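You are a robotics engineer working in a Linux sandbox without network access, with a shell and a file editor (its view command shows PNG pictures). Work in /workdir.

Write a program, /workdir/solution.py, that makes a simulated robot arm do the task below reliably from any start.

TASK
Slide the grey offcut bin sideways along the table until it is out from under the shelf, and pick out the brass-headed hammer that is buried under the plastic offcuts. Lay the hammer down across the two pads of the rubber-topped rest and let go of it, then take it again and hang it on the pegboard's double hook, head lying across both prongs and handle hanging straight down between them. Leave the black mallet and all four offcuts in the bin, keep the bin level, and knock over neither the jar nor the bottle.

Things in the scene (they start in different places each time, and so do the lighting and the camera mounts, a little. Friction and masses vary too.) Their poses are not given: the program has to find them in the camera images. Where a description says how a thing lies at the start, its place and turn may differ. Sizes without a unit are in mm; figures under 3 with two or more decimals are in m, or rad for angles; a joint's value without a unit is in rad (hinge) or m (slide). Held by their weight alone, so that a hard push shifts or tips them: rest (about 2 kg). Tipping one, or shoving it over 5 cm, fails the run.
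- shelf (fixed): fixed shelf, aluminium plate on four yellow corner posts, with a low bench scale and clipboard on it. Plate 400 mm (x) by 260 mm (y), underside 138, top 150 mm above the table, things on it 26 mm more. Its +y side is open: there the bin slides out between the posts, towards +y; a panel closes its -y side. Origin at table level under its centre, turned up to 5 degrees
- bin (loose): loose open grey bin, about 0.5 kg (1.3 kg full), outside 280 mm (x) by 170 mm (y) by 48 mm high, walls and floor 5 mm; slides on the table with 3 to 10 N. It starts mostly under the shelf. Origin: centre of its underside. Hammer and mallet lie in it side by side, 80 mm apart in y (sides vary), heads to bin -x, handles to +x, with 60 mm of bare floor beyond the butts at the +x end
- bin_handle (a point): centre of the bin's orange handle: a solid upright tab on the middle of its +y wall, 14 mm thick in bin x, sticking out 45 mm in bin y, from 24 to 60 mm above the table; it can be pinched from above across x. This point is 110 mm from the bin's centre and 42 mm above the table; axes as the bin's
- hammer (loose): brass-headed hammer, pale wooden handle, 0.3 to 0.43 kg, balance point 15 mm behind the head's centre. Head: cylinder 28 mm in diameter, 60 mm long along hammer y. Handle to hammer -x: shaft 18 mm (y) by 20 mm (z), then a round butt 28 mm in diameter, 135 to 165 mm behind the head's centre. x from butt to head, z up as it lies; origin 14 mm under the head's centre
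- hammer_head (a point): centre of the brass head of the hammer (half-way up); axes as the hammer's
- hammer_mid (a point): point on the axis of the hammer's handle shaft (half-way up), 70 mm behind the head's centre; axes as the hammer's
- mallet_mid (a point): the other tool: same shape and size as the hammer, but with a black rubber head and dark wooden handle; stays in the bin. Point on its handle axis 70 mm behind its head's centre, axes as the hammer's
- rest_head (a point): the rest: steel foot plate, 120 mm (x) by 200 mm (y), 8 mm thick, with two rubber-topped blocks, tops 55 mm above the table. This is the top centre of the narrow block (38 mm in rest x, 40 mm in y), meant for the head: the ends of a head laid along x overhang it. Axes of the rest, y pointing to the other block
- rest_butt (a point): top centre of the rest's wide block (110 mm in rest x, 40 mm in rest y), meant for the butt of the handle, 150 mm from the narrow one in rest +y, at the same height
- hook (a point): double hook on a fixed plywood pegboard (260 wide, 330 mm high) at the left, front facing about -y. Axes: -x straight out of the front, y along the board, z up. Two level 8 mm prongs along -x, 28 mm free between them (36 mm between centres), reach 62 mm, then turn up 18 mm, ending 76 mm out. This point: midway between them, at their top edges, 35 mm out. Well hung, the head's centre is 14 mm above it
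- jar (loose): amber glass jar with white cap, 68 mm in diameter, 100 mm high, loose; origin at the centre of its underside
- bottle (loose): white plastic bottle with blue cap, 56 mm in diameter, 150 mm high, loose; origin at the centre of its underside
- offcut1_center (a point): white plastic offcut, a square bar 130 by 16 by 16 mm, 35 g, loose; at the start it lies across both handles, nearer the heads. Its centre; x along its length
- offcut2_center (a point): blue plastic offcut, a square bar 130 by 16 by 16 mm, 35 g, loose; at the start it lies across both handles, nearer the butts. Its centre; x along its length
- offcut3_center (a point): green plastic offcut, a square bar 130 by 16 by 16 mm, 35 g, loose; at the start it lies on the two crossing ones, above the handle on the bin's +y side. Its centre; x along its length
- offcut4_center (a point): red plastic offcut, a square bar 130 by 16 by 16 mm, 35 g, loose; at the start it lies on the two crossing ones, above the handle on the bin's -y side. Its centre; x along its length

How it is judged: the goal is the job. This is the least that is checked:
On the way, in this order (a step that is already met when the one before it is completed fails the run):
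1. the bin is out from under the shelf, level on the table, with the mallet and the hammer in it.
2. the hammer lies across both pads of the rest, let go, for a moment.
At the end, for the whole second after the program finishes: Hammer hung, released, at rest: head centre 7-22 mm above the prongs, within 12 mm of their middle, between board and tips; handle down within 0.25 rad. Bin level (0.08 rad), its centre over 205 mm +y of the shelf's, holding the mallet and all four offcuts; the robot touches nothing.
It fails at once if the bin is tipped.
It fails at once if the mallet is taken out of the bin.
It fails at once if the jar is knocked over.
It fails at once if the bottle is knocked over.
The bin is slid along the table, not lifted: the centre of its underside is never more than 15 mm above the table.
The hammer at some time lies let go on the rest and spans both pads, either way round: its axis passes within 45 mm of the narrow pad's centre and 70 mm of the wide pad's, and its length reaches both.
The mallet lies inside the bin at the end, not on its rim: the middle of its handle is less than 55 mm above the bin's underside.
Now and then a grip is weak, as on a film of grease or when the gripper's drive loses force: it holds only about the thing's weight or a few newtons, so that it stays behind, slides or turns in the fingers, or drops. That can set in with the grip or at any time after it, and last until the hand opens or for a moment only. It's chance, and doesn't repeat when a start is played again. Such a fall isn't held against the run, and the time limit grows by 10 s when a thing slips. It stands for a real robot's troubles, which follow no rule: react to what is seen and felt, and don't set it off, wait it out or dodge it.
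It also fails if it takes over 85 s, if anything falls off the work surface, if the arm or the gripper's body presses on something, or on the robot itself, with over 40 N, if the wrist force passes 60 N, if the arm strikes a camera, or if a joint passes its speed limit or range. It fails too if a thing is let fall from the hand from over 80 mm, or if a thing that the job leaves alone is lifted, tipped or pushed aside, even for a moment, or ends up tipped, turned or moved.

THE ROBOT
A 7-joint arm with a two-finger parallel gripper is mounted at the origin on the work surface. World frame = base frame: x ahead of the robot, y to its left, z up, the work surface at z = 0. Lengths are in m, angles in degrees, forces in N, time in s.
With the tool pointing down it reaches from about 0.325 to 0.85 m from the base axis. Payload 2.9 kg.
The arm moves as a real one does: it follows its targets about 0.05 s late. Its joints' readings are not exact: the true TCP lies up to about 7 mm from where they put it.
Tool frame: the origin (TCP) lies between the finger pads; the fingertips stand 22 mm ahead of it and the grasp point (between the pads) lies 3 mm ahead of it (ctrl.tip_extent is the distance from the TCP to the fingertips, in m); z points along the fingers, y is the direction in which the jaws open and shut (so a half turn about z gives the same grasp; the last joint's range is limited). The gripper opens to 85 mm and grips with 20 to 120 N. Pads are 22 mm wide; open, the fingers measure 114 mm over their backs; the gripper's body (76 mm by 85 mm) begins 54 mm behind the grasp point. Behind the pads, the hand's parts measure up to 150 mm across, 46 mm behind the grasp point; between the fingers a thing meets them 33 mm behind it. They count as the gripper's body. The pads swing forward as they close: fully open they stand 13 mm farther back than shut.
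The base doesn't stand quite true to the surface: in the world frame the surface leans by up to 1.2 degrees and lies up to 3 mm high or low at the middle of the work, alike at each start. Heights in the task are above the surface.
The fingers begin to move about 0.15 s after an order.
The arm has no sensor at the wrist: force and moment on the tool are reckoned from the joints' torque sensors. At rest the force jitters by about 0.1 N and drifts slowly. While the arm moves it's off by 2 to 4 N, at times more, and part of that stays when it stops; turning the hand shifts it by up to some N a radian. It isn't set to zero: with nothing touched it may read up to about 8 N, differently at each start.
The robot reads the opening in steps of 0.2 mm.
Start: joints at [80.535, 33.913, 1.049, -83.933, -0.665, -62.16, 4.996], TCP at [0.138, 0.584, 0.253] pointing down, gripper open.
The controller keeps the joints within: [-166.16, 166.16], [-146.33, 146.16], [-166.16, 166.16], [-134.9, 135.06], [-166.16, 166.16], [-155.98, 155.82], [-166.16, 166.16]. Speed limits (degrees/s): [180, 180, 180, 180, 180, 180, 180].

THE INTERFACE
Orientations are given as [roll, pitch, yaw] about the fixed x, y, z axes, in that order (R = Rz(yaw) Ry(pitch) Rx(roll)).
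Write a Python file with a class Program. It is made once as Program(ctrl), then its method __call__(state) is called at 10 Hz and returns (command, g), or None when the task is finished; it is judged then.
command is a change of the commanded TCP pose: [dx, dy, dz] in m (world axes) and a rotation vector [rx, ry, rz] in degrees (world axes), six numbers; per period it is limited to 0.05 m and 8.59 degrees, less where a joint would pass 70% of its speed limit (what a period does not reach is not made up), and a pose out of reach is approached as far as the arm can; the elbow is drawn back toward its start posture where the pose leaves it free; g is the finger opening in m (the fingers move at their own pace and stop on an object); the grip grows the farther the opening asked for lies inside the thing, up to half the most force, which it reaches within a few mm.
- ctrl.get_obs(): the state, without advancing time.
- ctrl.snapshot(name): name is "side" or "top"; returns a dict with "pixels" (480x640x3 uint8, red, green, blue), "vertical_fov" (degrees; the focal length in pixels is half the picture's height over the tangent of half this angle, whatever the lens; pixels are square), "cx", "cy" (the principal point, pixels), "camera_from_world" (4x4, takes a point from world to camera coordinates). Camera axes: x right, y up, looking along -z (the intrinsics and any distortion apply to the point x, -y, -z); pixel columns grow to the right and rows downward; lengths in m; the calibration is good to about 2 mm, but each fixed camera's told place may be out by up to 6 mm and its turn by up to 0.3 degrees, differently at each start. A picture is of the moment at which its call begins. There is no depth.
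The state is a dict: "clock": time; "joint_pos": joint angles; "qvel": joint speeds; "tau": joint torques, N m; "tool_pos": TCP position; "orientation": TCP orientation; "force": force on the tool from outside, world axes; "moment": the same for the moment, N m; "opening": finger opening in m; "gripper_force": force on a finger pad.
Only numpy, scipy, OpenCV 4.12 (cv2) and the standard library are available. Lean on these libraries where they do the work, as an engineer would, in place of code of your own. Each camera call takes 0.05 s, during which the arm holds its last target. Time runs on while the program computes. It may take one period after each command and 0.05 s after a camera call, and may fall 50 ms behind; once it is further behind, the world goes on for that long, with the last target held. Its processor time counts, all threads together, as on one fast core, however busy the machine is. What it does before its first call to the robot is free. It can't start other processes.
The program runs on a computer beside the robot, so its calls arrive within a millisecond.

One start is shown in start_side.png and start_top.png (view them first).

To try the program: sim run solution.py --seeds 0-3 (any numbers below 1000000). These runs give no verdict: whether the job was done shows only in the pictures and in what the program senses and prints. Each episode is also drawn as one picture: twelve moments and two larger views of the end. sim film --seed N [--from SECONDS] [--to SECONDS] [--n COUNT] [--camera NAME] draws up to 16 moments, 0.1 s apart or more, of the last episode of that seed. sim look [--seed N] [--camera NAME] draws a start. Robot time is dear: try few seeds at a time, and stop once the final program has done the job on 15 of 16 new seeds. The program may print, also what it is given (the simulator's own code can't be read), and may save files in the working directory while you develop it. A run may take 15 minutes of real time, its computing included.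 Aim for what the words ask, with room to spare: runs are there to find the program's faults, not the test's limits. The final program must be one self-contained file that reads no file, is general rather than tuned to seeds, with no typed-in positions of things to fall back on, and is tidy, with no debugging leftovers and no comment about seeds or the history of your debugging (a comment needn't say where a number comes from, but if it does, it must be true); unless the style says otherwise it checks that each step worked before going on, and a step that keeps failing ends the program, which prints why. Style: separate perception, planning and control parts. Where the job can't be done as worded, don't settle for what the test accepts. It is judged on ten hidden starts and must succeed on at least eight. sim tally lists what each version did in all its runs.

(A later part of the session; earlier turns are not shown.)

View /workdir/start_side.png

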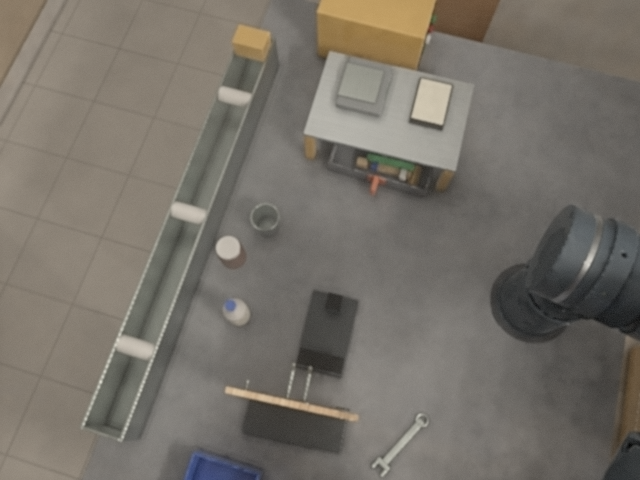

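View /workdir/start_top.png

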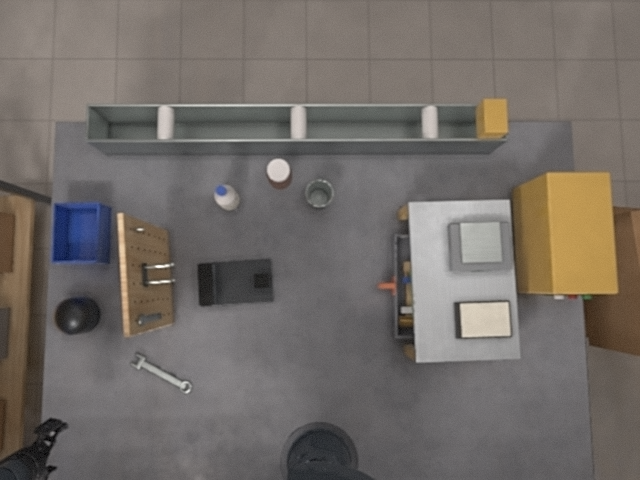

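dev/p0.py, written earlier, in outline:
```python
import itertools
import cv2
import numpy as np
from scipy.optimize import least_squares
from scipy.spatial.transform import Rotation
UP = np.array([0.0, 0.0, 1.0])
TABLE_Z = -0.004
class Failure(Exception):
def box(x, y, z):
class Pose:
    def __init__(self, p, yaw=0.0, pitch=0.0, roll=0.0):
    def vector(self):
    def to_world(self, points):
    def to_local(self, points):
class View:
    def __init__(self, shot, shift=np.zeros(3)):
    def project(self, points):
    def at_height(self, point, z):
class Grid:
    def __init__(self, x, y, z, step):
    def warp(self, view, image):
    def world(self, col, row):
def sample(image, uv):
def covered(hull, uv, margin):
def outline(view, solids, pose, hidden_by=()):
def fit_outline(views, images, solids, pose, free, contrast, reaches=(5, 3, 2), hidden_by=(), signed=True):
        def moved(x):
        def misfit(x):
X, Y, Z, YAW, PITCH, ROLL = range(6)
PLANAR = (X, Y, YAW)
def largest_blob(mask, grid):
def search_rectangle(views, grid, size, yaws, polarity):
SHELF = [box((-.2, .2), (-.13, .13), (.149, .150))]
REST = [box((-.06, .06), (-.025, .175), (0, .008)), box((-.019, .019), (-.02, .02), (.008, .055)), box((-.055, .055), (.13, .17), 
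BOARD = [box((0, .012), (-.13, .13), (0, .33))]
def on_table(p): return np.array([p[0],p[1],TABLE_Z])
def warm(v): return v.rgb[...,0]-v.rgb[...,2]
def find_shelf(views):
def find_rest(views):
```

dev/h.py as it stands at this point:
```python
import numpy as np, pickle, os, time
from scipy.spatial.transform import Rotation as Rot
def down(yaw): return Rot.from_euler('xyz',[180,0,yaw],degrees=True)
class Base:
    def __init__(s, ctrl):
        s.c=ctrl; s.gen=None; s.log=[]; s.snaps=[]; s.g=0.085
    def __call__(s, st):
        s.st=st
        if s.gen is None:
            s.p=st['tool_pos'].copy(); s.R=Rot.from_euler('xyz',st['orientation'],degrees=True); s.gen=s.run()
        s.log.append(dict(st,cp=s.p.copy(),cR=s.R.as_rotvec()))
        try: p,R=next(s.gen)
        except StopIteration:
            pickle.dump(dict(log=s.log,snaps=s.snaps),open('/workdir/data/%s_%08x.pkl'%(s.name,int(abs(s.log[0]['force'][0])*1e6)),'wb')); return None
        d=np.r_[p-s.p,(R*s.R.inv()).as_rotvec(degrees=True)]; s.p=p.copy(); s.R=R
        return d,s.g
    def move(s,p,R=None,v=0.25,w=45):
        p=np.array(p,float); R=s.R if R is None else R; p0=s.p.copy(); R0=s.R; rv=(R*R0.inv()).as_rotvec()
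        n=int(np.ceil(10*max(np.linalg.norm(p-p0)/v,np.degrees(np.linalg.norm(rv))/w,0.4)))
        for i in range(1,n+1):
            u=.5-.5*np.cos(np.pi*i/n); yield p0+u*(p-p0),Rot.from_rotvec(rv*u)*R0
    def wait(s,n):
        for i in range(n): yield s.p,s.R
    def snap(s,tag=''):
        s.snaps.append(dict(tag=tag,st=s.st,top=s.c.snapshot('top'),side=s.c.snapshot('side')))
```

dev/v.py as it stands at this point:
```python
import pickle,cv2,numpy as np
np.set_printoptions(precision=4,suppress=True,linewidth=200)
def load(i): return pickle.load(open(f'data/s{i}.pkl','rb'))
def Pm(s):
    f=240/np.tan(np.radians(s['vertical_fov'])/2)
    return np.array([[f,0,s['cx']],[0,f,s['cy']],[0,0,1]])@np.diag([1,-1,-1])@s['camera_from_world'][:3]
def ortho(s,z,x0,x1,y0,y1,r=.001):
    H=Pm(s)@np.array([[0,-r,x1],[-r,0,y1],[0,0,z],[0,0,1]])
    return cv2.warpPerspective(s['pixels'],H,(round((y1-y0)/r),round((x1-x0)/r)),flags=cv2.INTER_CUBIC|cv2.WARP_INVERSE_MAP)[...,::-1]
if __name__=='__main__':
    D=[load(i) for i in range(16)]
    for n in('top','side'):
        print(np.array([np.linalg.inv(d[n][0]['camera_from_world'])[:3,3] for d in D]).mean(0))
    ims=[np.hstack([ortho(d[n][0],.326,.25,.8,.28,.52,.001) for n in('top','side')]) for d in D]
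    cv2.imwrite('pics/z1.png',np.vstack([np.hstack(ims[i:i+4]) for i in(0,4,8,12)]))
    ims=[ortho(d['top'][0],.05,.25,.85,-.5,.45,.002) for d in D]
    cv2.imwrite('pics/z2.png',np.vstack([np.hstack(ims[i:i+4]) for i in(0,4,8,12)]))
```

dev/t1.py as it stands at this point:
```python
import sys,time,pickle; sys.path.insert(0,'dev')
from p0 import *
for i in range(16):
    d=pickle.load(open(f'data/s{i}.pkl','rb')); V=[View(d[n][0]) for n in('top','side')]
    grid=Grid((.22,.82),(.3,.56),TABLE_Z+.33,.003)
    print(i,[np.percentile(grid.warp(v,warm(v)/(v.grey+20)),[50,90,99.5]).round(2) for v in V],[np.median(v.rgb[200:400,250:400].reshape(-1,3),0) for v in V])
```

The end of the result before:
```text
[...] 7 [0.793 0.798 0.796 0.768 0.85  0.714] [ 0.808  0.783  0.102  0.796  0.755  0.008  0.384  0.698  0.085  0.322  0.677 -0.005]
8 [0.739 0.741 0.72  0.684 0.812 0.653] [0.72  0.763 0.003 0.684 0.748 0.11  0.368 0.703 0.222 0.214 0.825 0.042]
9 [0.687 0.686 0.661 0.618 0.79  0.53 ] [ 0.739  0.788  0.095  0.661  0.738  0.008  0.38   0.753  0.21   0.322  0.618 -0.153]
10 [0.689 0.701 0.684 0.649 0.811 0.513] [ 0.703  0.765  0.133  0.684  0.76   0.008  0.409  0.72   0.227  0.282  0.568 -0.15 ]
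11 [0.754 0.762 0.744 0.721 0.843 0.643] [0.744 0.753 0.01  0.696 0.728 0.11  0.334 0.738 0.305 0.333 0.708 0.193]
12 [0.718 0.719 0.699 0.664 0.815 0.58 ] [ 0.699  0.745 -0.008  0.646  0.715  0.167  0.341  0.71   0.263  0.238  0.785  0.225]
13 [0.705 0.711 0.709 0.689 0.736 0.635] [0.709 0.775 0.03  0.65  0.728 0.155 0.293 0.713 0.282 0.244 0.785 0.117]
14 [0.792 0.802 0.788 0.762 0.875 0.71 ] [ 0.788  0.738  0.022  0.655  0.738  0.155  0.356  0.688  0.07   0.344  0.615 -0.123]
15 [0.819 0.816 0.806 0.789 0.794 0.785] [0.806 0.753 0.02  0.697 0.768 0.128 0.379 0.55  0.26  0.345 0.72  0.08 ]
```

```bash
cd /workdir; cat > dev/e2.py <<'E'
import sys; sys.path.insert(0,'/workdir/dev')
from p0 import *
from h import *
def redness(v): return v.rgb[...,0]-v.rgb[...,1]
class Program(Base):
    name='e2'
    def run(s):
        s.snap(); V=[View(s.snaps[0][n]) for n in('top','side')]
        (p,_),(p2,_)=find_shelf(V); h=(p2.p-p.p)/2; V=[View(s.snaps[0]['top'],h),View(s.snaps[0]['side'],-h)]
        sh=Pose(p.p+h,p.yaw)
        g=Grid((.35,.7),(-.28,-.02),.05,.002); r=g.warp(V[0],redness(V[0]))
        pts=largest_blob(r>.5*r.max(),g); L=sh.to_local(pts); y=np.percentile(L[:,1],98); tip=L[L[:,1]>y-.025].mean(0); tip[1]=y-.016
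        print(tip)
        yield from s.wait(8)
        s.p=s.st['tool_pos'].copy(); s.R=Rot.from_euler('xyz',s.st['orientation'],degrees=True); print(s.p,s.st['orientation'])
        s.g=.045
        t=sh.to_world(tip); t[2]=.042; yaw=np.degrees(sh.yaw)
        R=Rot.from_euler('z',yaw,degrees=True)*Rot.from_euler('x',-12,degrees=True)*down(90)
        yield from s.move([.27,.25,.26],R)
        yield from s.move(t+[0,.03,.1],R); yield from s.move(t,v=.12); yield from s.wait(3)
        s.g=0; yield from s.wait(8); print('grip',s.st['opening'],s.st['gripper_force'],s.st['force'])
        e=sh.to_world([tip[0]-.01,.235+.116,0]); e[2]=t[2]+.0015
        yield from s.move(s.p+[0,0,.0015]); yield from s.move(e,v=.12); yield from s.wait(3)
        print('end',s.st['opening'],s.st['force']); s.snap('held')
        s.g=.04; yield from s.wait(5)
        yield from s.move(s.p+[0,0,.08]); yield from s.move([.29,.05,.28],down(45)); yield from s.wait(2); s.snap('park'); print(s.st['joint_pos'])
E
sim run dev/e2.py --seeds 2-7
```

```text
seed 2: ran (12.4 s)
  peaks (forces smoothed over 0.04 s; joint_speed as a share of its limit): {'wrist_N': 8.79, 'joint_speed': 0.29}
  printed:
    [0.00964511 0.19585852 0.054     ]
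    [0.13607322 0.57988765 0.24506349] [-179.96615783    0.93681044   76.76035115]
    grip 0.013192 58.10622716322541 [-2.57602523  1.05321777  3.73455819]
    end 0.012804 [ 1.27622664  0.98166119 -8.89254839]
    [  44.47739159    5.56300422  -25.49144298 -121.08869414    3.8503863
      -52.4864655   -27.95359816]
seed 3: ran (12.1 s)
  peaks (forces smoothed over 0.04 s; joint_speed as a share of its limit): {'wrist_N': 8.05, 'joint_speed': 0.42}
  printed:
    [-0.01169412  0.18960991  0.054     ]
    [0.13607132 0.57988691 0.24506211] [-179.96596428    0.93703978   76.76018861]
    grip 0.012998 59.670714139938354 [-0.29567207  2.20752199  2.54922671]
    end 0.012804 [ 2.99755318 -0.37605545 -4.30623991]
    [  54.52588417   10.63461474  -36.66864227 -118.32247241    8.53458723
      -52.44813561  -31.64183468]
seed 4: ran (12.2 s)
  peaks (forces smoothed over 0.04 s; joint_speed as a share of its limit): {'wrist_N': 9.66, 'joint_speed': 0.29}
  printed:
    [0.00885831 0.18570865 0.054     ]
    [0.13607283 0.57988898 0.24506332] [-179.96613069    0.93675558   76.7603632 ]
    grip 0.012998 58.27365696430206 [-0.99523977  0.57265395 -6.74377286]
    end 0.012998 [-1.52310675 -1.10367509 -4.06574452]
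    [  45.34212057    5.88831161  -26.48827908 -120.88264883    4.13633113
      -52.46418753  -28.16321926]
seed 5: ran (11.9 s)
  peaks (forces smoothed over 0.04 s; joint_speed as a share of its limit): {'wrist_N': 17.1, 'joint_speed': 0.32}
  printed:
    [-0.01429161  0.1871955   0.054     ]
    [0.13607115 0.57988796 0.24506376] [-179.9659544     0.93669043   76.76031172]
    grip 0.012998 58.44665229320526 [-0.42191043 -2.06321916 -3.95408048]
    end 0.012804 [-0.03001629 -8.70616817 14.0884329 ]
    [  48.52398523    7.04402704  -29.77802833 -120.07996009    5.30634537
      -52.48294468  -29.01092772]
seed 6: ran (12.1 s)
  peaks (forces smoothed over 0.04 s; joint_speed as a share of its limit): {'wrist_N': 9.3, 'joint_speed': 0.4}
  printed:
    [0.02107777 0.19189313 0.054     ]
    [0.13607275 0.57988778 0.24506424] [-179.96609       0.9367158    76.76023501]
    grip 0.012998 58.33993434906006 [-2.12465946  2.48080246 -6.01145167]
    end 0.012804 [-1.61185552  2.46327255 -6.19911028]
    [  49.99996702    7.74405848  -31.37109507 -119.6577926     5.95757914
      -52.49638855  -29.5112257 ]
seed 7: ran (12.4 s)
  peaks (forces smoothed over 0.04 s; joint_speed as a share of its limit): {'wrist_N': 9.2, 'joint_speed': 0.27}
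  printed:
    [-0.01115786  0.19658058  0.054     ]
    [0.13607055 0.57988863 0.24506316] [-179.96597726    0.93679089   76.76036826]
    grip 0.012998 60.529067516326904 [0.96608088 0.61047408 5.90220292]
    end 0.012998 [ 0.63672216 -2.39095699 -6.13423061]
    [  44.29538118    5.5141778   -25.25139113 -121.12559583    3.78573253
      -52.47950738  -27.91929403]
seed 2 drawn, picture: /workdir/pics/film_24_2.png
seed 3 drawn, picture: /workdir/pics/film_24_3.png
seed 4 drawn, picture: /workdir/pics/film_24_4.png
seed 5 drawn, picture: /workdir/pics/film_24_5.png
seed 6 drawn, picture: /workdir/pics/film_24_6.png
seed 7 drawn, picture: /workdir/pics/film_24_7.png
6 run
```

```bash
cd /workdir; cat > dev/t4.py <<'E'
import sys,time,pickle,glob; sys.path.insert(0,'dev')
from v import *
o=[]
for f in sorted(glob.glob('data/e2*')):
    d=pickle.load(open(f,'rb')); s=d['snaps'][-1]; c=d['snaps'][1]['st']['tool_pos']
    o.append(np.vstack([ortho(s[n],.04,c[0]-.17,c[0]+.17,c[1]-.22,c[1]+.03,.0005) for n in('top','side')]))
cv2.imwrite('pics/z1.png',cv2.resize(np.hstack(o),None,fx=.66,fy=.66,interpolation=cv2.INTER_AREA))
cv2.imwrite('pics/z2.png',np.vstack([np.hstack([k[n]['pixels'][...,::-1] for n in('top','side')]) for k in d['snaps'][1:]]))
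E
python3 dev/t4.py
```

View /workdir/pics/z1.png

View /workdir/pics/z2.png

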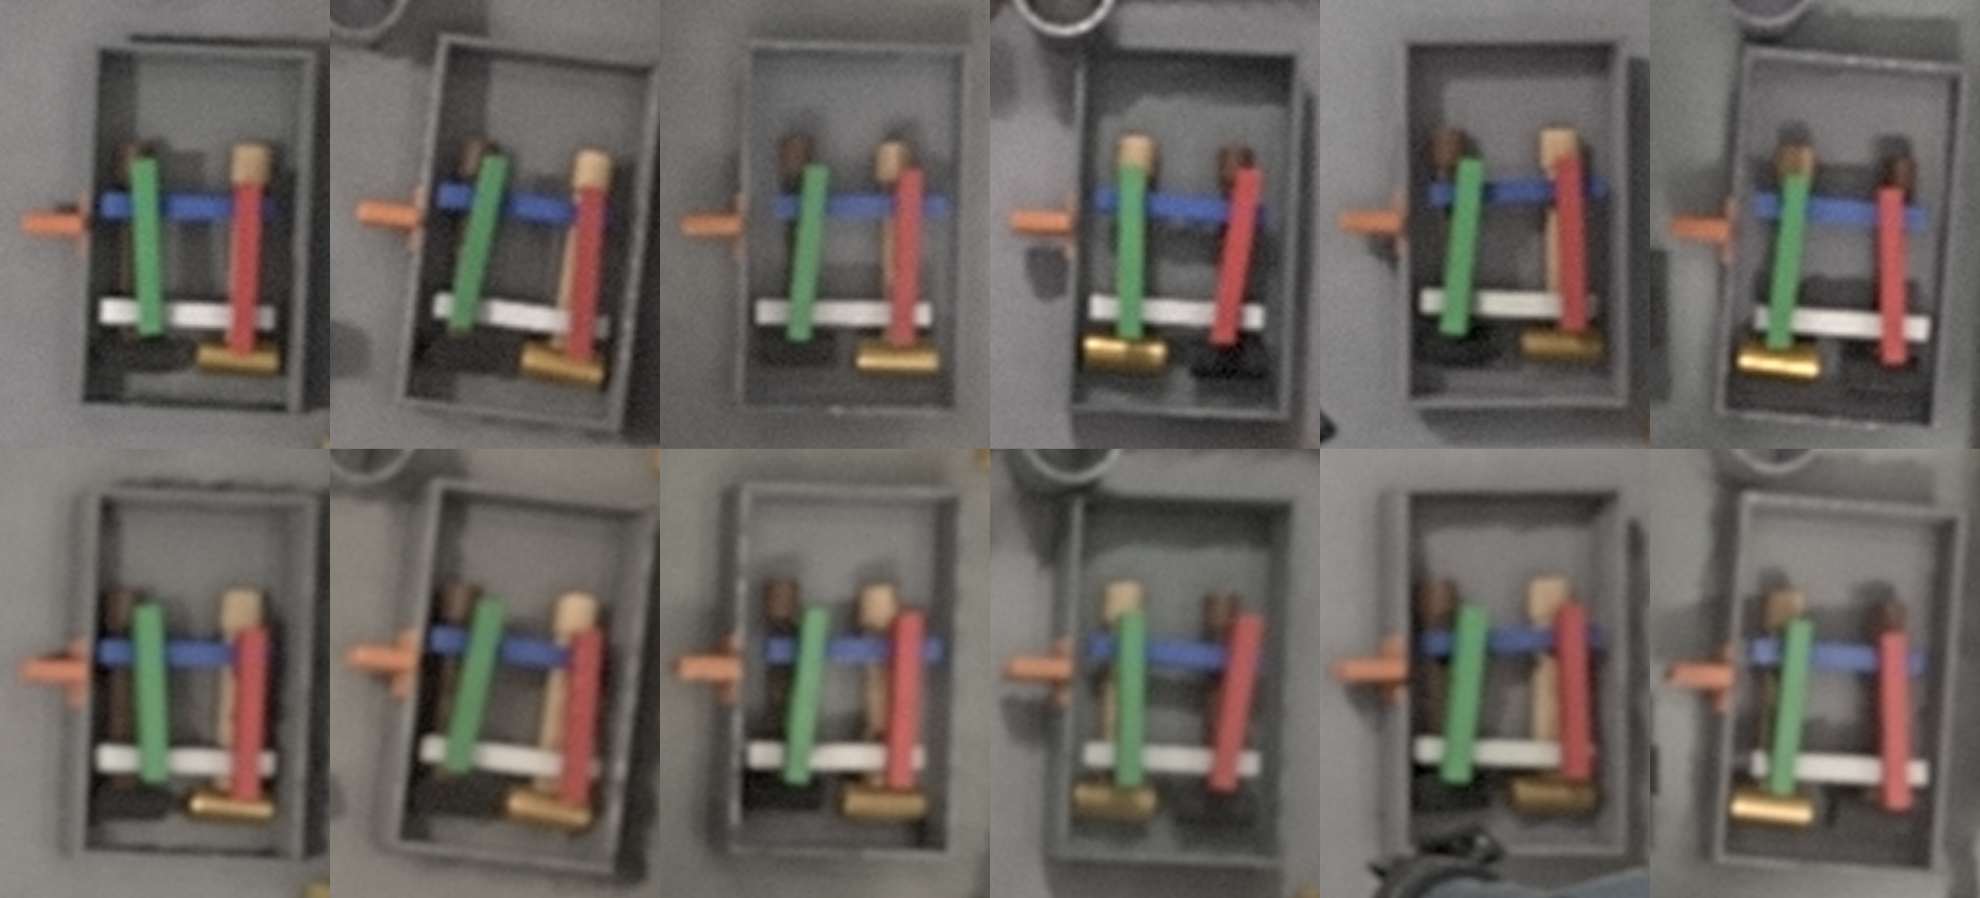

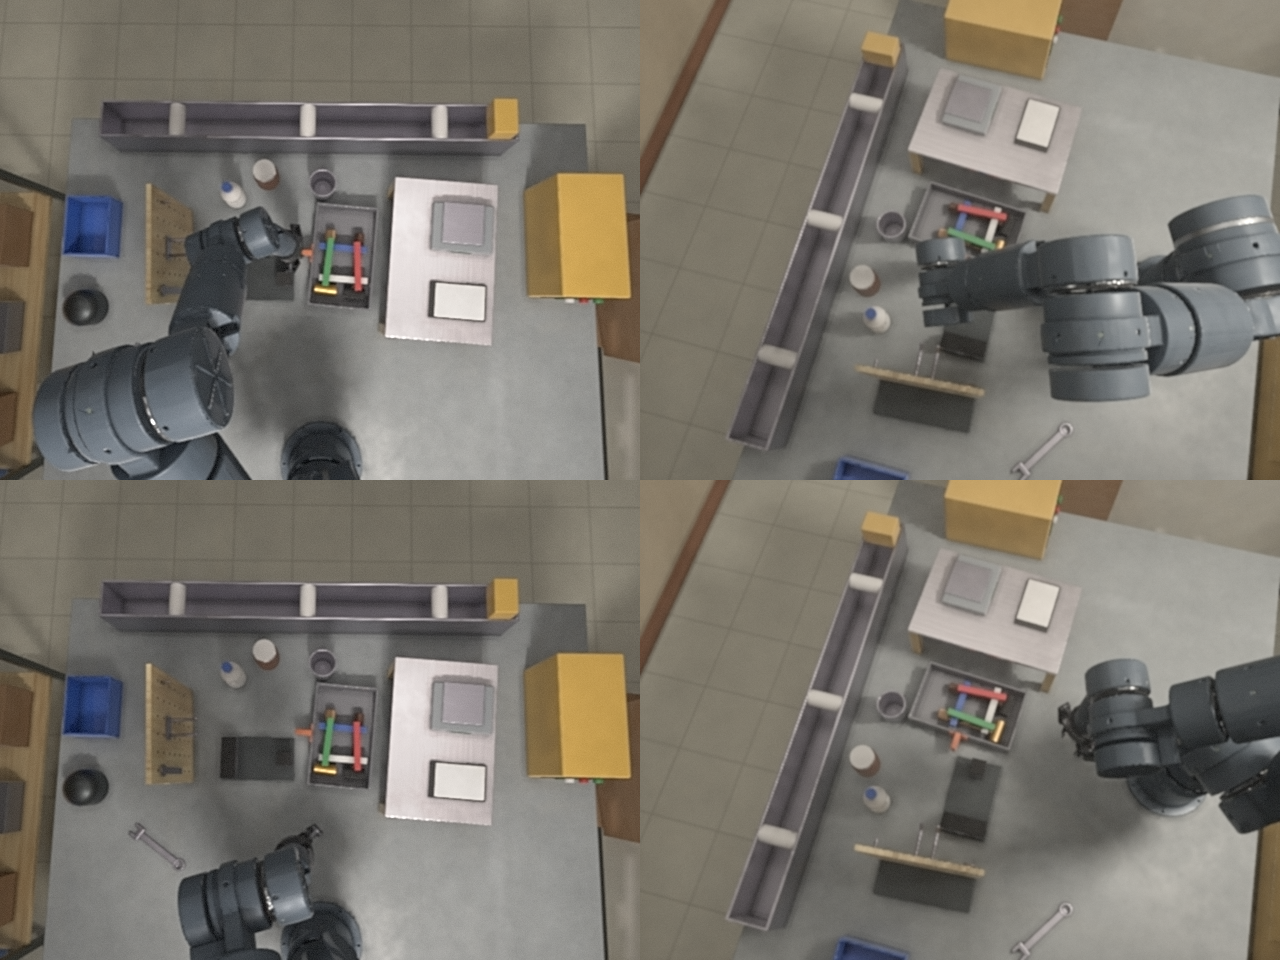

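```bash
cd /workdir; cat > dev/part1.py <<'E'
"""Pull the offcut bin out, dig out the brass hammer, lay it on the rest, hang it on the hook.

The four offcuts are restacked on the bare floor at the bin's +x end. The hammer is carried
to the rest by its shaft. There it is taken by the two ends of its head with the hand
leaning, so that about half a turn of the wrist leaves the handle hanging straight down.

Parts: models, perception, planning, control, and the task that ties them together.
Lengths are in m and angles in rad; z is the height above the table.
"""
import itertools
from dataclasses import dataclass

import cv2
import numpy as np
from scipy.optimize import least_squares
from scipy.spatial.distance import cdist
from scipy.spatial.transform import Rotation

cv2.setNumThreads(1)


class Failure(Exception):
    """The job cannot go on."""


class Setback(Exception):
    """A step went wrong; it may be tried again after a fresh look."""


# ======================================================================================
# Models: poses, and the shapes of the things in their own frames
# ======================================================================================

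UP = np.array([0.0, 0.0, 1.0])
X, Y, Z, YAW, PITCH, ROLL = range(6)
PLANAR = (X, Y, YAW)


class Pose:
    """A frame, given by its origin and its rotation matrix."""

    def __init__(self, p, R):
        self.p, self.R = np.array(p, float), R

    @classmethod
    def at(cls, p, yaw=0.0, pitch=0.0, roll=0.0):
        return cls(p, Rotation.from_euler("ZYX", [yaw, pitch, roll]).as_matrix())

    @property
    def yaw(self):
        return np.arctan2(self.R[1, 0], self.R[0, 0])

    def __mul__(self, other):
        return Pose(self.to_world(other.p), self.R @ other.R)

    def inverse(self):
        return Pose(-self.p @ self.R, self.R.T)

    def shifted(self, by):
        return Pose(self.p + by, self.R)

    def to_world(self, points):
        return np.asarray(points) @ self.R.T + self.p

    def to_local(self, points):
        return (np.asarray(points) - self.p) @ self.R


def box(x, y, z):
    """Corners of the box that spans three (low, high) ranges."""
    return np.array(list(itertools.product(x, y, z)), float)


def cylinder(axis, span, radius):
    """Corners of a twelve-sided prism along the x or the y axis."""
    angles = np.arange(12) * np.pi / 6
    points = np.array([(s, radius * np.cos(a), radius * np.sin(a)) for s in span for a in angles])
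    return points if axis == X else points[:, [1, 0, 2]]


def wrap(angle, period=2 * np.pi):
    return (angle + period / 2) % period - period / 2


SHELF_PLATE = box((-0.2, 0.2), (-0.13, 0.13), (0.149, 0.150))
SHELF_BULK = box((-0.2, 0.2), (-0.13, 0.13), (0, 0.176))
SHELF_POSTS = [box(x, (0.1, 0.13), (0, 0.138)) for x in ((-0.2, -0.17), (0.17, 0.2))]

BIN_FLOOR, BIN_RIM = 0.005, 0.048
BIN_INSIDE = np.array([0.135, 0.080])
BIN_BULK = box((-0.14, 0.14), (-0.085, 0.085), (0, BIN_RIM))
BIN_RIM_LINE = box((-0.1375, 0.1375), (-0.0825, 0.0825), (BIN_RIM,))
BIN_WALLS = ([box((-0.14, 0.14), y, (0, BIN_RIM)) for y in ((-0.085, -0.08), (0.08, 0.085))]
             + [box(x, (-0.085, 0.085), (0, BIN_RIM)) for x in ((-0.14, -0.135), (0.135, 0.14))])
TAB_WIDTH = 0.014
TAB = box((-0.007, 0.007), (0.085, 0.1325), (0.024, 0.060))

BAR_WIDTH = 0.016
BAR = box((-0.065, 0.065), (-0.008, 0.008), (-0.008, 0.008))

# Hammer and mallet: origin at the centre of the head, handle along -x.
HEAD_RADIUS, HEAD_LENGTH, SHAFT_WIDTH = 0.014, 0.060, 0.018
HEAD = cylinder(Y, (-0.03, 0.03), HEAD_RADIUS)
SHAFT = box((-0.135, -0.012), (-0.009, 0.009), (-0.01, 0.01))
BUTT = cylinder(X, (-0.165, -0.135), 0.014)
HAMMER = [HEAD, SHAFT, BUTT]
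BUTT_CENTRE = np.array([-0.15, 0.0, 0.0])

# Rest: origin on the table under the narrow block.
REST_TOP = 0.055
REST = [box((-0.06, 0.06), (-0.025, 0.175), (0, 0.008)),
        box((-0.019, 0.019), (-0.02, 0.02), (0.008, REST_TOP)),
        box((-0.055, 0.055), (0.13, 0.17), (0.008, REST_TOP))]

# Pegboard: origin on the table under the middle of its front, which faces -x.
BOARD = box((0, 0.013), (-0.13, 0.13), (0, 0.33))
PRONG_TOP = 0.222
HOOK_BULK = box((-0.076, 0), (-0.022, 0.022), (PRONG_TOP - 0.008, PRONG_TOP + 0.018))

# The jar, the bottle and the cup are all given this much room, as upright cylinders.
VESSEL_RADIUS = 0.036


@dataclass
class Scene:
    """What is believed about the things on the table."""
    shelf: Pose
    rest: Pose
    board: Pose
    vessels: list
    bin: Pose = None
    hammer: Pose = None
    mallet_in_bin: Pose = None
    bars: dict = None


# ======================================================================================
# Perception
# ======================================================================================

TABLE_IN_CAMERAS = -0.004  # height of the table in the cameras' world frame


class View:
    """One white-balanced picture with its projection; `shift` corrects the camera's place."""

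    def __init__(self, shot, shift=np.zeros(3)):
        f = shot["pixels"].shape[0] / 2 / np.tan(np.radians(shot["vertical_fov"]) / 2)
        K = np.array([[f, 0, shot["cx"]], [0, f, shot["cy"]], [0, 0, 1]]) @ np.diag([1, -1, -1])
        self.P = K @ np.asarray(shot["camera_from_world"])[:3]
        self.P[:, 3] += self.P[:, :3] @ (TABLE_IN_CAMERAS * UP - shift)
        self.eye = -np.linalg.solve(self.P[:, :3], self.P[:, 3])
        table = np.median(shot["pixels"][160:400:6, 200:480:6].reshape(-1, 3), axis=0)
        self.r, self.g, self.b = (np.float32(120 / t) * c
                                  for t, c in zip(table, cv2.split(shot["pixels"])))

    def project(self, points):
        h = points @ self.P[:, :3].T + self.P[:, 3]
        return h[..., :2] / h[..., 2:]

    def blank(self, image, solids):
        """A copy of the image with the given solids (world corners) painted out."""
        image = image.copy()
        for solid in solids:
            hull = cv2.convexHull(np.int32(np.round(self.project(solid))))
            cv2.fillConvexPoly(image, hull, 0)
            cv2.polylines(image, [hull], True, 0, 3)
        return image


# Colour measures: each is high on one kind of thing and near zero or below on the rest.
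def grey(v):
    return (v.r + v.g + v.b) / 3


def plywood(v):
    return v.r - v.b


def orange(v):
    return np.maximum(np.minimum(v.r - v.g, 3 * (v.g - v.b)), 0)


def brass_or_pale_wood(v):
    return np.maximum(np.minimum(np.minimum(v.r, v.g) - v.b, 4 * v.g - 2.5 * v.b - 1.5 * v.r), 0)


BAR_COLOURS = {
    "white": lambda v: np.maximum(np.minimum(np.minimum(v.r, v.g), 3 * v.b - 2 * v.r) - 90, 0),
    "blue": lambda v: np.maximum(v.b - np.maximum(v.r, v.g), 0),
    "green": lambda v: np.maximum(v.g - np.maximum(v.r, v.b), 0),
    "red": lambda v: np.maximum(v.r - v.g - 2.5 * np.maximum(v.g - v.b, 0), 0),
}


class Grid:
    """A level patch of the world, on which pictures are laid out to scale."""

    def __init__(self, x, y, z, step):
        self.size = (round((x[1] - x[0]) / step), round((y[1] - y[0]) / step))
        self.M = np.array([[step, 0, x[0]], [0, step, y[0]], [0, 0, z], [0, 0, 1]])
        self.step = step

    def warp(self, view, image):
        return cv2.warpPerspective(np.float32(image), view.P @ self.M, self.size,
                                   flags=cv2.INTER_LINEAR | cv2.WARP_INVERSE_MAP)

    def slopes(self, view):
        """Gradient of the log brightness along x and along y."""
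        image = cv2.GaussianBlur(self.warp(view, np.log(grey(view) + 20)), (0, 0), 0.8)
        return [cv2.Sobel(image, cv2.CV_32F, *order) / 8 for order in ((1, 0), (0, 1))]

    def world(self, col, row):
        return np.stack([col, row, np.ones_like(col)], -1) @ self.M[:3].T

    def largest_blob(self, mask):
        count, labels, stats, _ = cv2.connectedComponentsWithStats(np.uint8(mask))
        if count < 2:
            return np.zeros((0, 3))
        rows, cols = np.nonzero(labels == 1 + stats[1:, cv2.CC_STAT_AREA].argmax())
        return self.world(cols, rows)


def search_rectangle(views, grid, size, yaws, dark):
    """Coarse pose of the level rectangle whose sides have the most edge support."""
    gradients = [grid.slopes(view) for view in views]
    half = np.array(size) / 2 / grid.step
    best = (-np.inf, None)
    for yaw in yaws:
        axes = Pose.at(np.zeros(3), yaw).R[:2, :2].T
        centre = np.ceil(np.abs(axes.T) @ half).astype(int) + 1
        score = 0
        for i, axis in enumerate(axes):
            slopes = [np.tanh((gx * axis[0] + gy * axis[1]) / 0.04) for gx, gy in gradients]
            kernel = np.zeros(2 * centre[::-1] + 1, np.float32)
            for side in (-1, 1):
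                middle, along = centre + side * half[i] * axis, half[1 - i] * axes[1 - i]
                ends = np.int32(np.round([middle - along, middle + along]))
                cv2.polylines(kernel, [ends], False, side if dark else 1)
            support = np.float32(sum(slopes if dark else map(np.abs, slopes)))
            score = score + cv2.matchTemplate(support, kernel, cv2.TM_CCORR)
        _, value, _, (col, row) = cv2.minMaxLoc(score)
        if value > best[0]:
            best = (value, Pose.at(grid.world(col + centre[0], row + centre[1]), yaw))
    return best[1]


def search_shape(view, image, grid, solids, yaws):
    """Coarse level pose at which a slim shape best stands out from its surroundings."""
    patch = cv2.GaussianBlur(grid.warp(view, image), (0, 0), 0.7)
    best = (-np.inf, None)
    for yaw in yaws:
        turn = Pose.at(np.zeros(3), yaw)
        plans = [turn.to_world(solid)[:, :2] / grid.step for solid in solids]
        anchor = np.ceil(-np.vstack(plans).min(0)).astype(int) + 4
        shape = np.zeros((anchor + np.vstack(plans).max(0) + 5).astype(int)[::-1], np.float32)
        for plan in plans:
            corners = cv2.convexHull(np.int32((plan + anchor) * 16))
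            cv2.fillConvexPoly(shape, corners, 1, shift=4)
        halo = cv2.dilate(shape, np.ones((7, 7))) - shape
        score = cv2.filter2D(patch, -1, shape / shape.sum() - halo / halo.sum(),
                             anchor=tuple(anchor), borderType=cv2.BORDER_CONSTANT)
        _, value, _, (col, row) = cv2.minMaxLoc(score)
        if value > best[0]:
            best = (value, Pose.at(grid.world(col, row), yaw))
    return best


def outline(view, solids, pose, hidden_by):
    """Points (in the thing's frame) on its visible outline, and their outward image normals."""
    corners = [view.project(s) for s in [pose.to_world(s) for s in solids] + list(hidden_by)]
    rings = [cv2.convexHull(np.float32(uv), returnPoints=False)[:, 0] for uv in corners]
    sides = [uv[np.roll(ring, -1)] - uv[ring] for uv, ring in zip(corners, rings)]
    lengths = [np.linalg.norm(side, axis=1) for side in sides]
    outward = [side[:, ::-1] * [1, -1] / n[:, None] for side, n in zip(sides, lengths)]
    points, normals = [], []
    for i, solid in enumerate(solids):
        ends = np.cumsum(lengths[i])
        along = np.arange(0.5, ends[-1], max(1.0, ends[-1] / 150))
        k = np.searchsorted(ends, along)
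        t = ((ends[k] - along) / lengths[i][k])[:, None]
        p = t * solid[rings[i][k]] + (1 - t) * solid[np.roll(rings[i], -1)[k]]
        uv = view.project(pose.to_world(p))
        seen = np.ones(len(p), bool)
        for j in set(range(len(corners))) - {i}:
            seen &= (uv @ outward[j].T - (corners[j][rings[j]] * outward[j]).sum(1)).max(1) > 1
        points.append(p[seen])
        normals.append(outward[i][k][seen])
    return np.vstack(points), np.vstack(normals)


# What an outline looks like in a profile across it, sampled outwards every half pixel.
def falling(profile):
    return profile[:, 3:-5] - profile[:, 5:-3]


def any_step(profile):
    return np.abs(falling(profile))


def ridge(profile):
    return profile[:, 4:-4] - (profile[:, :-8] + profile[:, 8:]) / 2


def edge_points(view, image, solids, pose, hidden_by, response, reach):
    """For each outline point: its normal, the best edge within reach, and that edge's strength."""
    points, normals = outline(view, solids, pose, hidden_by)
    uv = view.project(pose.to_world(points))
    if not len(points):
        return points, normals, uv, np.zeros(0)
    steps = np.arange(-reach - 2.5, reach + 2.51, 0.5)
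    probes = np.float32(uv[:, None] + steps[:, None] * normals[:, None])
    strength = response(cv2.remap(np.float32(image), probes, None, cv2.INTER_CUBIC))
    k = (strength[:, 1:-1] * (1 - 0.4 * (steps[5:-5] / reach) ** 2)).argmax(1) + 1
    a, b, c = (strength[np.arange(len(k)), k + i] for i in (-1, 0, 1))
    offset = steps[k + 4] + 0.5 * np.clip((c - a) / np.maximum(4 * b - 2 * a - 2 * c, 1e-6), -1, 1)
    return points, normals, uv + offset[:, None] * normals, b


def fit_outline(views, images, solids, pose, free, contrast,
                reaches=(5, 3, 2), hidden_by=(), response=falling):
    """Refine the free parts of a pose so that the solids' outline lies on image edges.

    Returns the pose and the share of the outline that found an edge where it should be.
    """
    def moved(start, x):
        change = np.zeros(6)
        change[list(free)] = x
        turned = Pose.at(start.p + change[:3], change[YAW]) * Pose(np.zeros(3), start.R)
        return turned * Pose.at(np.zeros(3), 0, change[PITCH], change[ROLL])

    def misfit(x, start, matches):
        trial = moved(start, x)
        gaps = [((v.project(trial.to_world(p)) - uv) * n).sum(1) for v, p, n, uv in matches]
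        return np.concatenate(gaps + [5 * x])

    for reach in reaches:
        matches, total = [], 0
        for view, image in zip(views, images):
            *found, strength = edge_points(view, image, solids, pose, hidden_by, response, reach)
            matches.append((view, *(a[strength > contrast] for a in found)))
            total += len(strength)
        if sum(len(match[1]) for match in matches) < 10:
            return pose, 0.0
        result = least_squares(misfit, np.zeros(len(free)), args=(pose, matches), loss="cauchy",
                               f_scale=reach / 4, x_scale="jac", max_nfev=5, ftol=1e-2)
        pose = moved(pose, result.x)
    return pose, np.sum(np.abs(result.fun[:-len(free)]) < 0.9) / total


def triangulate(views, points):
    """The point nearest to the lines of sight through one point per camera."""
    rays = [(p - v.eye) / np.linalg.norm(p - v.eye) for v, p in zip(views, points)]
    across = [np.eye(3) - np.outer(ray, ray) for ray in rays]
    return np.linalg.solve(sum(across), sum(a @ v.eye for a, v in zip(across, views)))


class Perception:
    """Finds the things with the two fixed cameras.

    The cameras' told poses are a little off. The survey measures how far the two disagree
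    on the shelf, the rest and the pegboard; later looks split that difference between them.
    """

    def __init__(self, ctrl):
        self.ctrl = ctrl
        self.disagreement = []  # (y, side camera's position less top camera's), y rising

    def capture(self):
        return [self.ctrl.snapshot(name) for name in ("top", "side")]

    def views(self, shots, y):
        """Both views, registered to each other around the given y."""
        ys, gaps = zip(*self.disagreement)
        half = np.array([np.interp(y, ys, gap) for gap in np.transpose(gaps)]) / 2
        return [View(shots[0], half), View(shots[1], -half)]

    def survey(self, shots):
        """The things that stay where they are."""
        views = [View(shot) for shot in shots]
        shelf = search_rectangle(views, Grid((0.2, 0.88), (-0.58, -0.08), 0.15, 0.004),
                                 (0.4, 0.26), np.radians(np.arange(-6, 7, 2)), dark=False)
        shelf = self._locate("shelf", views, grey, [SHELF_PLATE], shelf, any_step)
        rest = search_rectangle(views, Grid((0.3, 0.76), (-0.02, 0.44), 0.02, 0.004),
                                (0.12, 0.2), np.radians(np.arange(-12, 13, 3)), dark=True)
        rest = self._locate("rest", views, lambda v: -grey(v), REST,
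                            rest * Pose.at([0, -0.075, 0]), falling)
        board = self._locate("pegboard", views, plywood, [BOARD],
                             self._search_board(views[1]), falling)
        return Scene(shelf, rest, board, self._vessels(self.views(shots, 0.0)))

    def _locate(self, name, views, colour, solids, guess, response):
        guess = guess.shifted(-guess.p[2] * UP)
        (top, top_share), (side, side_share) = (
            fit_outline([v], [colour(v)], solids, guess, PLANAR, 2, (7, 4, 2), response=response)
            for v in views)
        if min(top_share, side_share) < 0.35 or np.linalg.norm(side.p - top.p) > 0.025:
            raise Failure(f"cannot find the {name}")
        self.disagreement.append((top.p[1], side.p - top.p))
        return Pose.at((top.p + side.p) / 2, (top.yaw + side.yaw) / 2)

    @staticmethod
    def _search_board(view):
        """Coarse pose from the board's top edge, which this camera sees from above."""
        grid = Grid((0.22, 0.82), (0.3, 0.56), 0.33, 0.003)
        tint = grid.warp(view, plywood(view) / (grey(view) + 20))
        edge = grid.largest_blob(tint > np.percentile(tint, [50, 99.5]).mean())
        if len(edge) < 100:
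            raise Failure("cannot find the pegboard")
        dx, dy, x, y = cv2.fitLine(np.float32(edge[:, :2]), cv2.DIST_L2, 0, 0.01, 0.01)[:, 0]
        return Pose.at([x, y - 0.006, 0], np.arctan(dy / dx) + np.pi / 2)

    @staticmethod
    def _vessels(views):
        """Centres of the tops of the cup and the jar (by their round rims) and the bottle."""
        grid = Grid((0.55, 0.88), (-0.2, 0.38), 0.085, 0.0025)
        rows, cols = np.mgrid[-18:19, -18:19]
        ring = np.exp(-((np.hypot(rows, cols) * grid.step - 0.033) / 0.004) ** 2)
        bearing = 2 * np.arctan2(rows, cols)
        score = 0
        for gx, gy in map(grid.slopes, views):
            energy = gx * gx + gy * gy + 0.02 ** 2
            score = (score + cv2.filter2D((gx * gx - gy * gy) / energy, -1, ring * np.cos(bearing))
                     + cv2.filter2D(2 * gx * gy / energy, -1, ring * np.sin(bearing)))
        tops = []
        for _ in range(2):
            peak = cv2.minMaxLoc(score)[3]
            tops.append(grid.world(*peak) + 0.015 * UP)
            cv2.circle(score, peak, 20, 0, -1)
        grid = Grid((0.6, 0.88), (0.1, 0.38), 0.15, 0.0025)
        cap = grid.largest_blob(grid.warp(views[0], BAR_COLOURS["blue"](views[0])) > 25)
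        return tops + ([cap.mean(0)] if len(cap) else [])

    @staticmethod
    def find_bin(views, scene):
        """The bin, from its orange tab and then its rim."""
        shelf, plate = scene.shelf, [scene.shelf.to_world(SHELF_PLATE)]
        x, y, _ = shelf.p
        grid = Grid((x - 0.16, x + 0.16), (y + 0.13, y + 0.48), 0.055, 0.002)
        tints = [orange(v) for v in views]
        yaws = shelf.yaw + np.radians([-8, 0, 8])
        stub = [box((-0.007, 0.007), (-0.022, 0.022), (0,))]
        reds = [t * (v.r - v.g > 0.3 * v.g) * (v.r - v.g > v.g - v.b) for t, v in zip(tints, views)]
        strength, tab = search_shape(views[0], reds[0], grid, stub, yaws)
        if strength < 8:
            raise Failure("cannot find the bin's handle")
        greys, fits = [grey(v) for v in views], []
        for yaw in shelf.yaw + np.radians([-5, 0, 5]):
            guess = Pose.at(tab.p * [1, 1, 0], yaw) * Pose.at([0, -0.109, 0])
            fits.append(fit_outline(views, greys, [BIN_RIM_LINE], guess, PLANAR, 2, (3, 3, 1.5),
                                    plate + [guess.to_world(TAB)], ridge))
        pose, share = max(fits, key=lambda fit: fit[1])
        if share < 0.3:
            raise Failure("cannot make out the bin's rim")
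        return pose, fit_outline(views, tints, [TAB], pose, (X, Y), 4, (3, 2),
                                 [pose.to_world(BIN_BULK)])[0], share

    @staticmethod
    def _find_loose(views, images, grid, solids, yaws, ends, contrast):
        """Pose in space of a slim thing that lies roughly level, or None.

        Each camera finds it alone; the two points `ends` on its x axis are then triangulated.
        """
        sights = []
        for view, image in zip(views, images):
            _, pose = search_shape(view, image, grid, solids, yaws)
            pose, share = fit_outline([view], [image], solids, pose, PLANAR, contrast, (4, 2))
            sights.append((share, pose))
        (_, top), (_, side) = sights
        pairs = [top.to_world(ends), side.to_world(ends)]
        if top.R[:, 0] @ side.R[:, 0] < 0:
            pairs[1] = pairs[1][::-1]
        if np.linalg.norm(pairs[0] - pairs[1], axis=1).max() < 0.04:
            back, front = (triangulate(views, points) for points in zip(*pairs))
            axis = (front - back) / np.linalg.norm(front - back)
            pose = Pose.at((front + back) / 2, np.arctan2(axis[1], axis[0]), -np.arcsin(axis[2]))
            pose = pose * Pose.at(-np.mean(ends, axis=0))
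        else:
            pose = max(sights, key=lambda sight: sight[0])[1]
        pose, share = fit_outline(views, images, solids, pose, (X, Y, Z, YAW, PITCH), contrast, (3, 2))
        return pose, share

    def find_bars(self, views, scene):
        """The offcuts in and around the bin, by colour."""
        x, y, _ = scene.bin.p
        grid = Grid((x - 0.22, x + 0.22), (y - 0.14, y + 0.18), 0.035, 0.004)
        others = [scene.shelf.to_world(SHELF_PLATE), scene.bin.to_world(TAB)]
        others += [box((-0.04, 0.04), (-0.04, 0.04), (0,)) + top for top in scene.vessels]
        bars = {}
        for name, colour in BAR_COLOURS.items():
            images = [v.blank(colour(v), others) for v in views]
            bars[name] = self._find_loose(views, images, grid, [BAR], np.arange(18) * np.pi / 18,
                                          [[-0.065, 0, 0], [0.065, 0, 0]], 5)
        return bars

    def find_hammer(self, views, scene, near=None):
        """The hammer, lying close to the pose `near` or else anywhere on the table."""
        if near is None:
            grid = Grid((0.22, 0.86), (-0.3, 0.48), 0.04, 0.005)
            yaws = np.arange(36) * np.pi / 18
        else:
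            x, y, z = near.p
            grid = Grid((x - 0.2, x + 0.2), (y - 0.2, y + 0.2), z, 0.004)
            yaws = near.yaw + np.radians([-12, -6, 0, 6, 12])
        others = [scene.board.to_world(BOARD), scene.shelf.to_world(SHELF_BULK), scene.bin.to_world(TAB)]
        images = [v.blank(np.minimum(brass_or_pale_wood(v), 50), others) for v in views]
        return self._find_loose(views, images, grid, HAMMER, yaws, [BUTT_CENTRE, np.zeros(3)], 3)
E
cat > dev/t5.py <<'E'
import sys,time,pickle,glob; sys.path.insert(0,'dev')
from part1 import *
np.set_printoptions(precision=1,suppress=True,linewidth=200)
def desc(b,p): l=b.inverse()*p; return '%s y%.1f p%.1f'%(l.p*1000,np.degrees(l.yaw),np.degrees(np.arcsin(l.R[2,0])))
def T(f,*a):
    t=time.process_time(); r=f(*a); ts.append(round(time.process_time()-t,2)); return r
for i in range(16):
    d=pickle.load(open(f'data/s{i}.pkl','rb')); sh=[d[n][0] for n in('top','side')]; ts=[]
    P=Perception(None); sc=T(P.survey,sh); b,tb,q=T(P.find_bin,P.views(sh,-.15),sc); print(i,desc(sc.shelf,b),desc(b,tb),round(q,2),ts,np.array(sc.vessels)[:,:2].ravel()*1000)
for f in sorted(glob.glob('data/e2*')):
    d=pickle.load(open(f,'rb')); S=[[k[n] for n in('top','side')] for k in d['snaps']]; ts=[]
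    P=Perception(None); sc=P.survey(S[0]); V=T(P.views,S[-1],-.08); sc.bin,tb,q=T(P.find_bin,V,sc); b=sc.bin
    print(desc(sc.shelf,b),desc(b,tb),round(q,2),'tcp',b.to_local(d['snaps'][1]['st']['tool_pos'])*1000)
    for n,(p,q) in T(P.find_bars,V,sc).items(): print('   ',n,desc(b,p),round(q,2))
    p,q=T(P.find_hammer,V,sc,b*Pose.at([-.1,0,.019],np.pi)); print('    hammer',desc(b,p),round(q,2))
    p,q=T(P.find_hammer,V,sc); print('    hammer',desc(b,p),round(q,2),ts)
E
OMP_NUM_THREADS=1 python3 dev/t5.py
```

```text
0 [-7.7 76.5  0. ] y-0.4 p0.0 [ 1.  -5.2  0. ] y-0.0 p0.0 0.94 [0.14, 0.05] [757.5  82.5 717.5 -20.  711.3 269.7]
1 [12.  85.9  0. ] y1.5 p0.0 [ 0.4 -5.2  0. ] y-0.0 p0.0 0.97 [0.16, 0.08] [762.5  92.5 665.  -30.  717.2 276.4]
2 [-18.3  75.8   0. ] y-2.4 p0.0 [ 0.7 -5.8  0. ] y-0.0 p0.0 0.95 [0.15, 0.07] [777.5  62.5 725.  -27.5 735.  231.5]
3 [ 4.4 74.5  0. ] y-2.1 p0.0 [ 1.7 -5.3  0. ] y0.0 p0.0 0.9 [0.14, 0.07] [770.  165.  740.    7.5 711.9 251.6]
4 [ 5.4 82.1  0. ] y-2.4 p0.0 [-0.  -4.4  0. ] y-0.0 p0.0 0.99 [0.16, 0.07] [745.  147.5 752.5  27.5 754.9 292.8]
5 [-15.1  77.2   0. ] y-2.0 p0.0 [-0.7 -5.1  0. ] y-0.0 p0.0 0.94 [0.14, 0.07] [750.   10.  735.  125.  731.5 296.7]
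6 [19.6 80.3  0. ] y-1.1 p0.0 [ 0.  -5.9  0. ] y-0.0 p0.0 0.91 [0.17, 0.07] [780.  117.5 777.5  27.5 773.4 229.3]
7 [-7.2 85.6  0. ] y1.8 p0.0 [ 0.3 -5.2  0. ] y-0.0 p0.0 0.98 [0.15, 0.07] [785.  102.5 752.5   7.5 719.8 314.5]
8 [10.  76.6  0. ] y-0.7 p0.0 [ 4.3 -4.7  0. ] y0.0 p0.0 0.73 [0.16, 0.08] [750.  110.  765.   -2.5 712.6 224.4]
9 [ 6.9 85.8  0. ] y2.5 p0.0 [ 1.  -4.1  0. ] y0.0 p0.0 0.98 [0.16, 0.08] [790.   95.  737.5   7.5 762.3 210.1]
10 [-0.4 71.8  0. ] y1.5 p0.0 [ 0.2 -6.7  0. ] y-0.0 p0.0 0.94 [0.15, 0.07] [767.5 132.5 757.5  10.  728.5 225.2]
11 [-5.1 74.6  0. ] y-3.2 p0.0 [-1.9 -3.9  0. ] y-0.0 p0.0 0.63 [0.15, 0.08] [732.5 107.5 755.   10.  749.2 308.4]
12 [-14.5  85.7   0. ] y-2.1 p0.0 [ 1.6 -5.8  0. ] y-0.0 p0.0 0.89 [0.16, 0.08] [745.  -10.  717.5 165.  718.6 265.7]
13 [-16.2  87.3   0. ] y-2.8 p0.0 [-0.1 -4.5  0. ] y0.0 p0.0 0.81 [0.15, 0.07] [730.  155.  777.5  32.5 723.6 288.1]
14 [ 9.8 78.6  0. ] y1.1 p0.0 [-4.3 -4.7  0. ] y-0.0 p0.0 0.87 [0.17, 0.08] [740.   20.  740.  157.5 755.8 263. ]
15 [ 3.1 71.7  0. ] y-1.2 p0.0 [-0.7 -3.9  0. ] y-0.0 p0.0 0.75 [0.15, 0.07] [767.5 127.5 755.   20.  737.1 226. ]
[-21.5 236.7   0. ] y-0.3 p0.0 [ 0.9 -3.6  0. ] y-0.0 p0.0 0.94 tcp [ -1.  117.1  52.7]
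    white [-63.4   2.5  42.1] y90.1 p6.1 0.67
    blue [  8.8  46.1 151.8] y91.6 p-0.1 0.4
    green [-13.7  36.7  58.3] y4.5 p-1.4 0.84
    red [-23.6 -37.9  59.9] y-0.1 p-0.8 0.83
    hammer [-92.9 -40.5   8.6] y-180.0 p-5.4 0.35
    hammer [-92.8 -40.5   7.6] y180.0 p-6.0 0.34 [0.0, 0.08, 0.31, 0.05, 0.18]
[  5.3 237.8   0. ] y-3.0 p0.0 [ 0.6 -3.2  0. ] y-0.0 p0.0 0.98 tcp [-10.1 117.1  53. ]
    white [-59.   -2.9  -3.2] y89.7 p-11.4 0.57
    blue [18.  35.8 58.5] y90.8 p15.5 0.58
    green [-13.9  39.4  59.1] y174.4 p1.7 0.86
    red [-24.3 -44.6  57.6] y3.0 p1.6 0.84
    hammer [-94.5 -40.   18.3] y178.1 p5.2 0.41
    hammer [-94.2 -40.1  17.5] y178.0 p5.1 0.4 [0.0, 0.07, 0.32, 0.06, 0.19]
[ 12.3 241.2   0. ] y-0.4 p0.0 [-0.4 -3.4  0. ] y-0.0 p0.0 0.98 tcp [ -2.4 113.6  51.5]
    white [-64.2   7.4  50.6] y90.5 p4.9 0.74
    blue [16.8 -3.1 52.1] y92.7 p7.0 0.56
    green [-22.4  36.7  58.6] y175.3 p0.1 0.8
    red [-19.7 -39.1  55.2] y0.0 p5.4 0.87
    hammer [-95.8 -37.4  21.4] y-179.0 p3.0 0.35
    hammer [-95.4 -37.2  23.3] y-179.3 p4.7 0.35 [0.0, 0.09, 0.33, 0.05, 0.18]
[-17.5 241.6   0. ] y0.0 p0.0 [ 0.9 -3.7  0. ] y0.0 p0.0 0.9 tcp [ -2.4 113.8  52.2]
    white [-63.1   1.7  45.4] y89.3 p6.9 0.69
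    blue [15.6  1.9 50.7] y85.9 p-3.3 0.53
    green [-21.4  39.2  60.4] y1.8 p-1.6 0.86
    red [-22.4 -39.2  61. ] y174.4 p-2.9 0.89
    hammer [-95.1  40.3  23.1] y179.3 p-3.4 0.39
    hammer [-94.4  40.2  22.5] y179.3 p-1.7 0.36 [0.0, 0.05, 0.26, 0.03, 0.14]
[-17.6 240.8   0. ] y-0.3 p0.0 [-0.6 -4.   0. ] y0.0 p0.0 0.95 tcp [ -2.9 114.8  52. ]
    white [154.3 167.3  26.1] y2.2 p1.8 0.07
    blue [19.8 42.5 72.3] y91.6 p-0.3 0.39
    green [-20.4  39.4  56. ] y173.4 p1.4 0.9
    red [-17.1 -43.5  54.2] y2.0 p-1.5 0.92
    hammer [-95.8 -42.2 -12.1] y-178.7 p-10.2 0.35
    hammer [-94.6 -38.9  22.7] y-179.4 p1.8 0.38 [0.0, 0.05, 0.22, 0.04, 0.16]
[ -2.1 241.4   0. ] y-0.7 p0.0 [ 2.5 -5.4  0. ] y0.0 p0.0 0.94 tcp [  2.5 114.6  51.7]
    white [-61.3  -5.   46.5] y91.0 p6.2 0.67
    blue [ 39.3  -7.3 -97.5] y90.6 p10.0 0.54
    green [-20.1  40.5  63.8] y177.9 p-1.0 0.82
    red [-24.1 -38.8  60.3] y5.7 p-2.1 0.94
    hammer [-95.2  39.9  28.4] y179.0 p1.3 0.37
    hammer [-94.8  40.4  30.5] y178.7 p4.0 0.34 [0.0, 0.06, 0.3, 0.04, 0.16]
```

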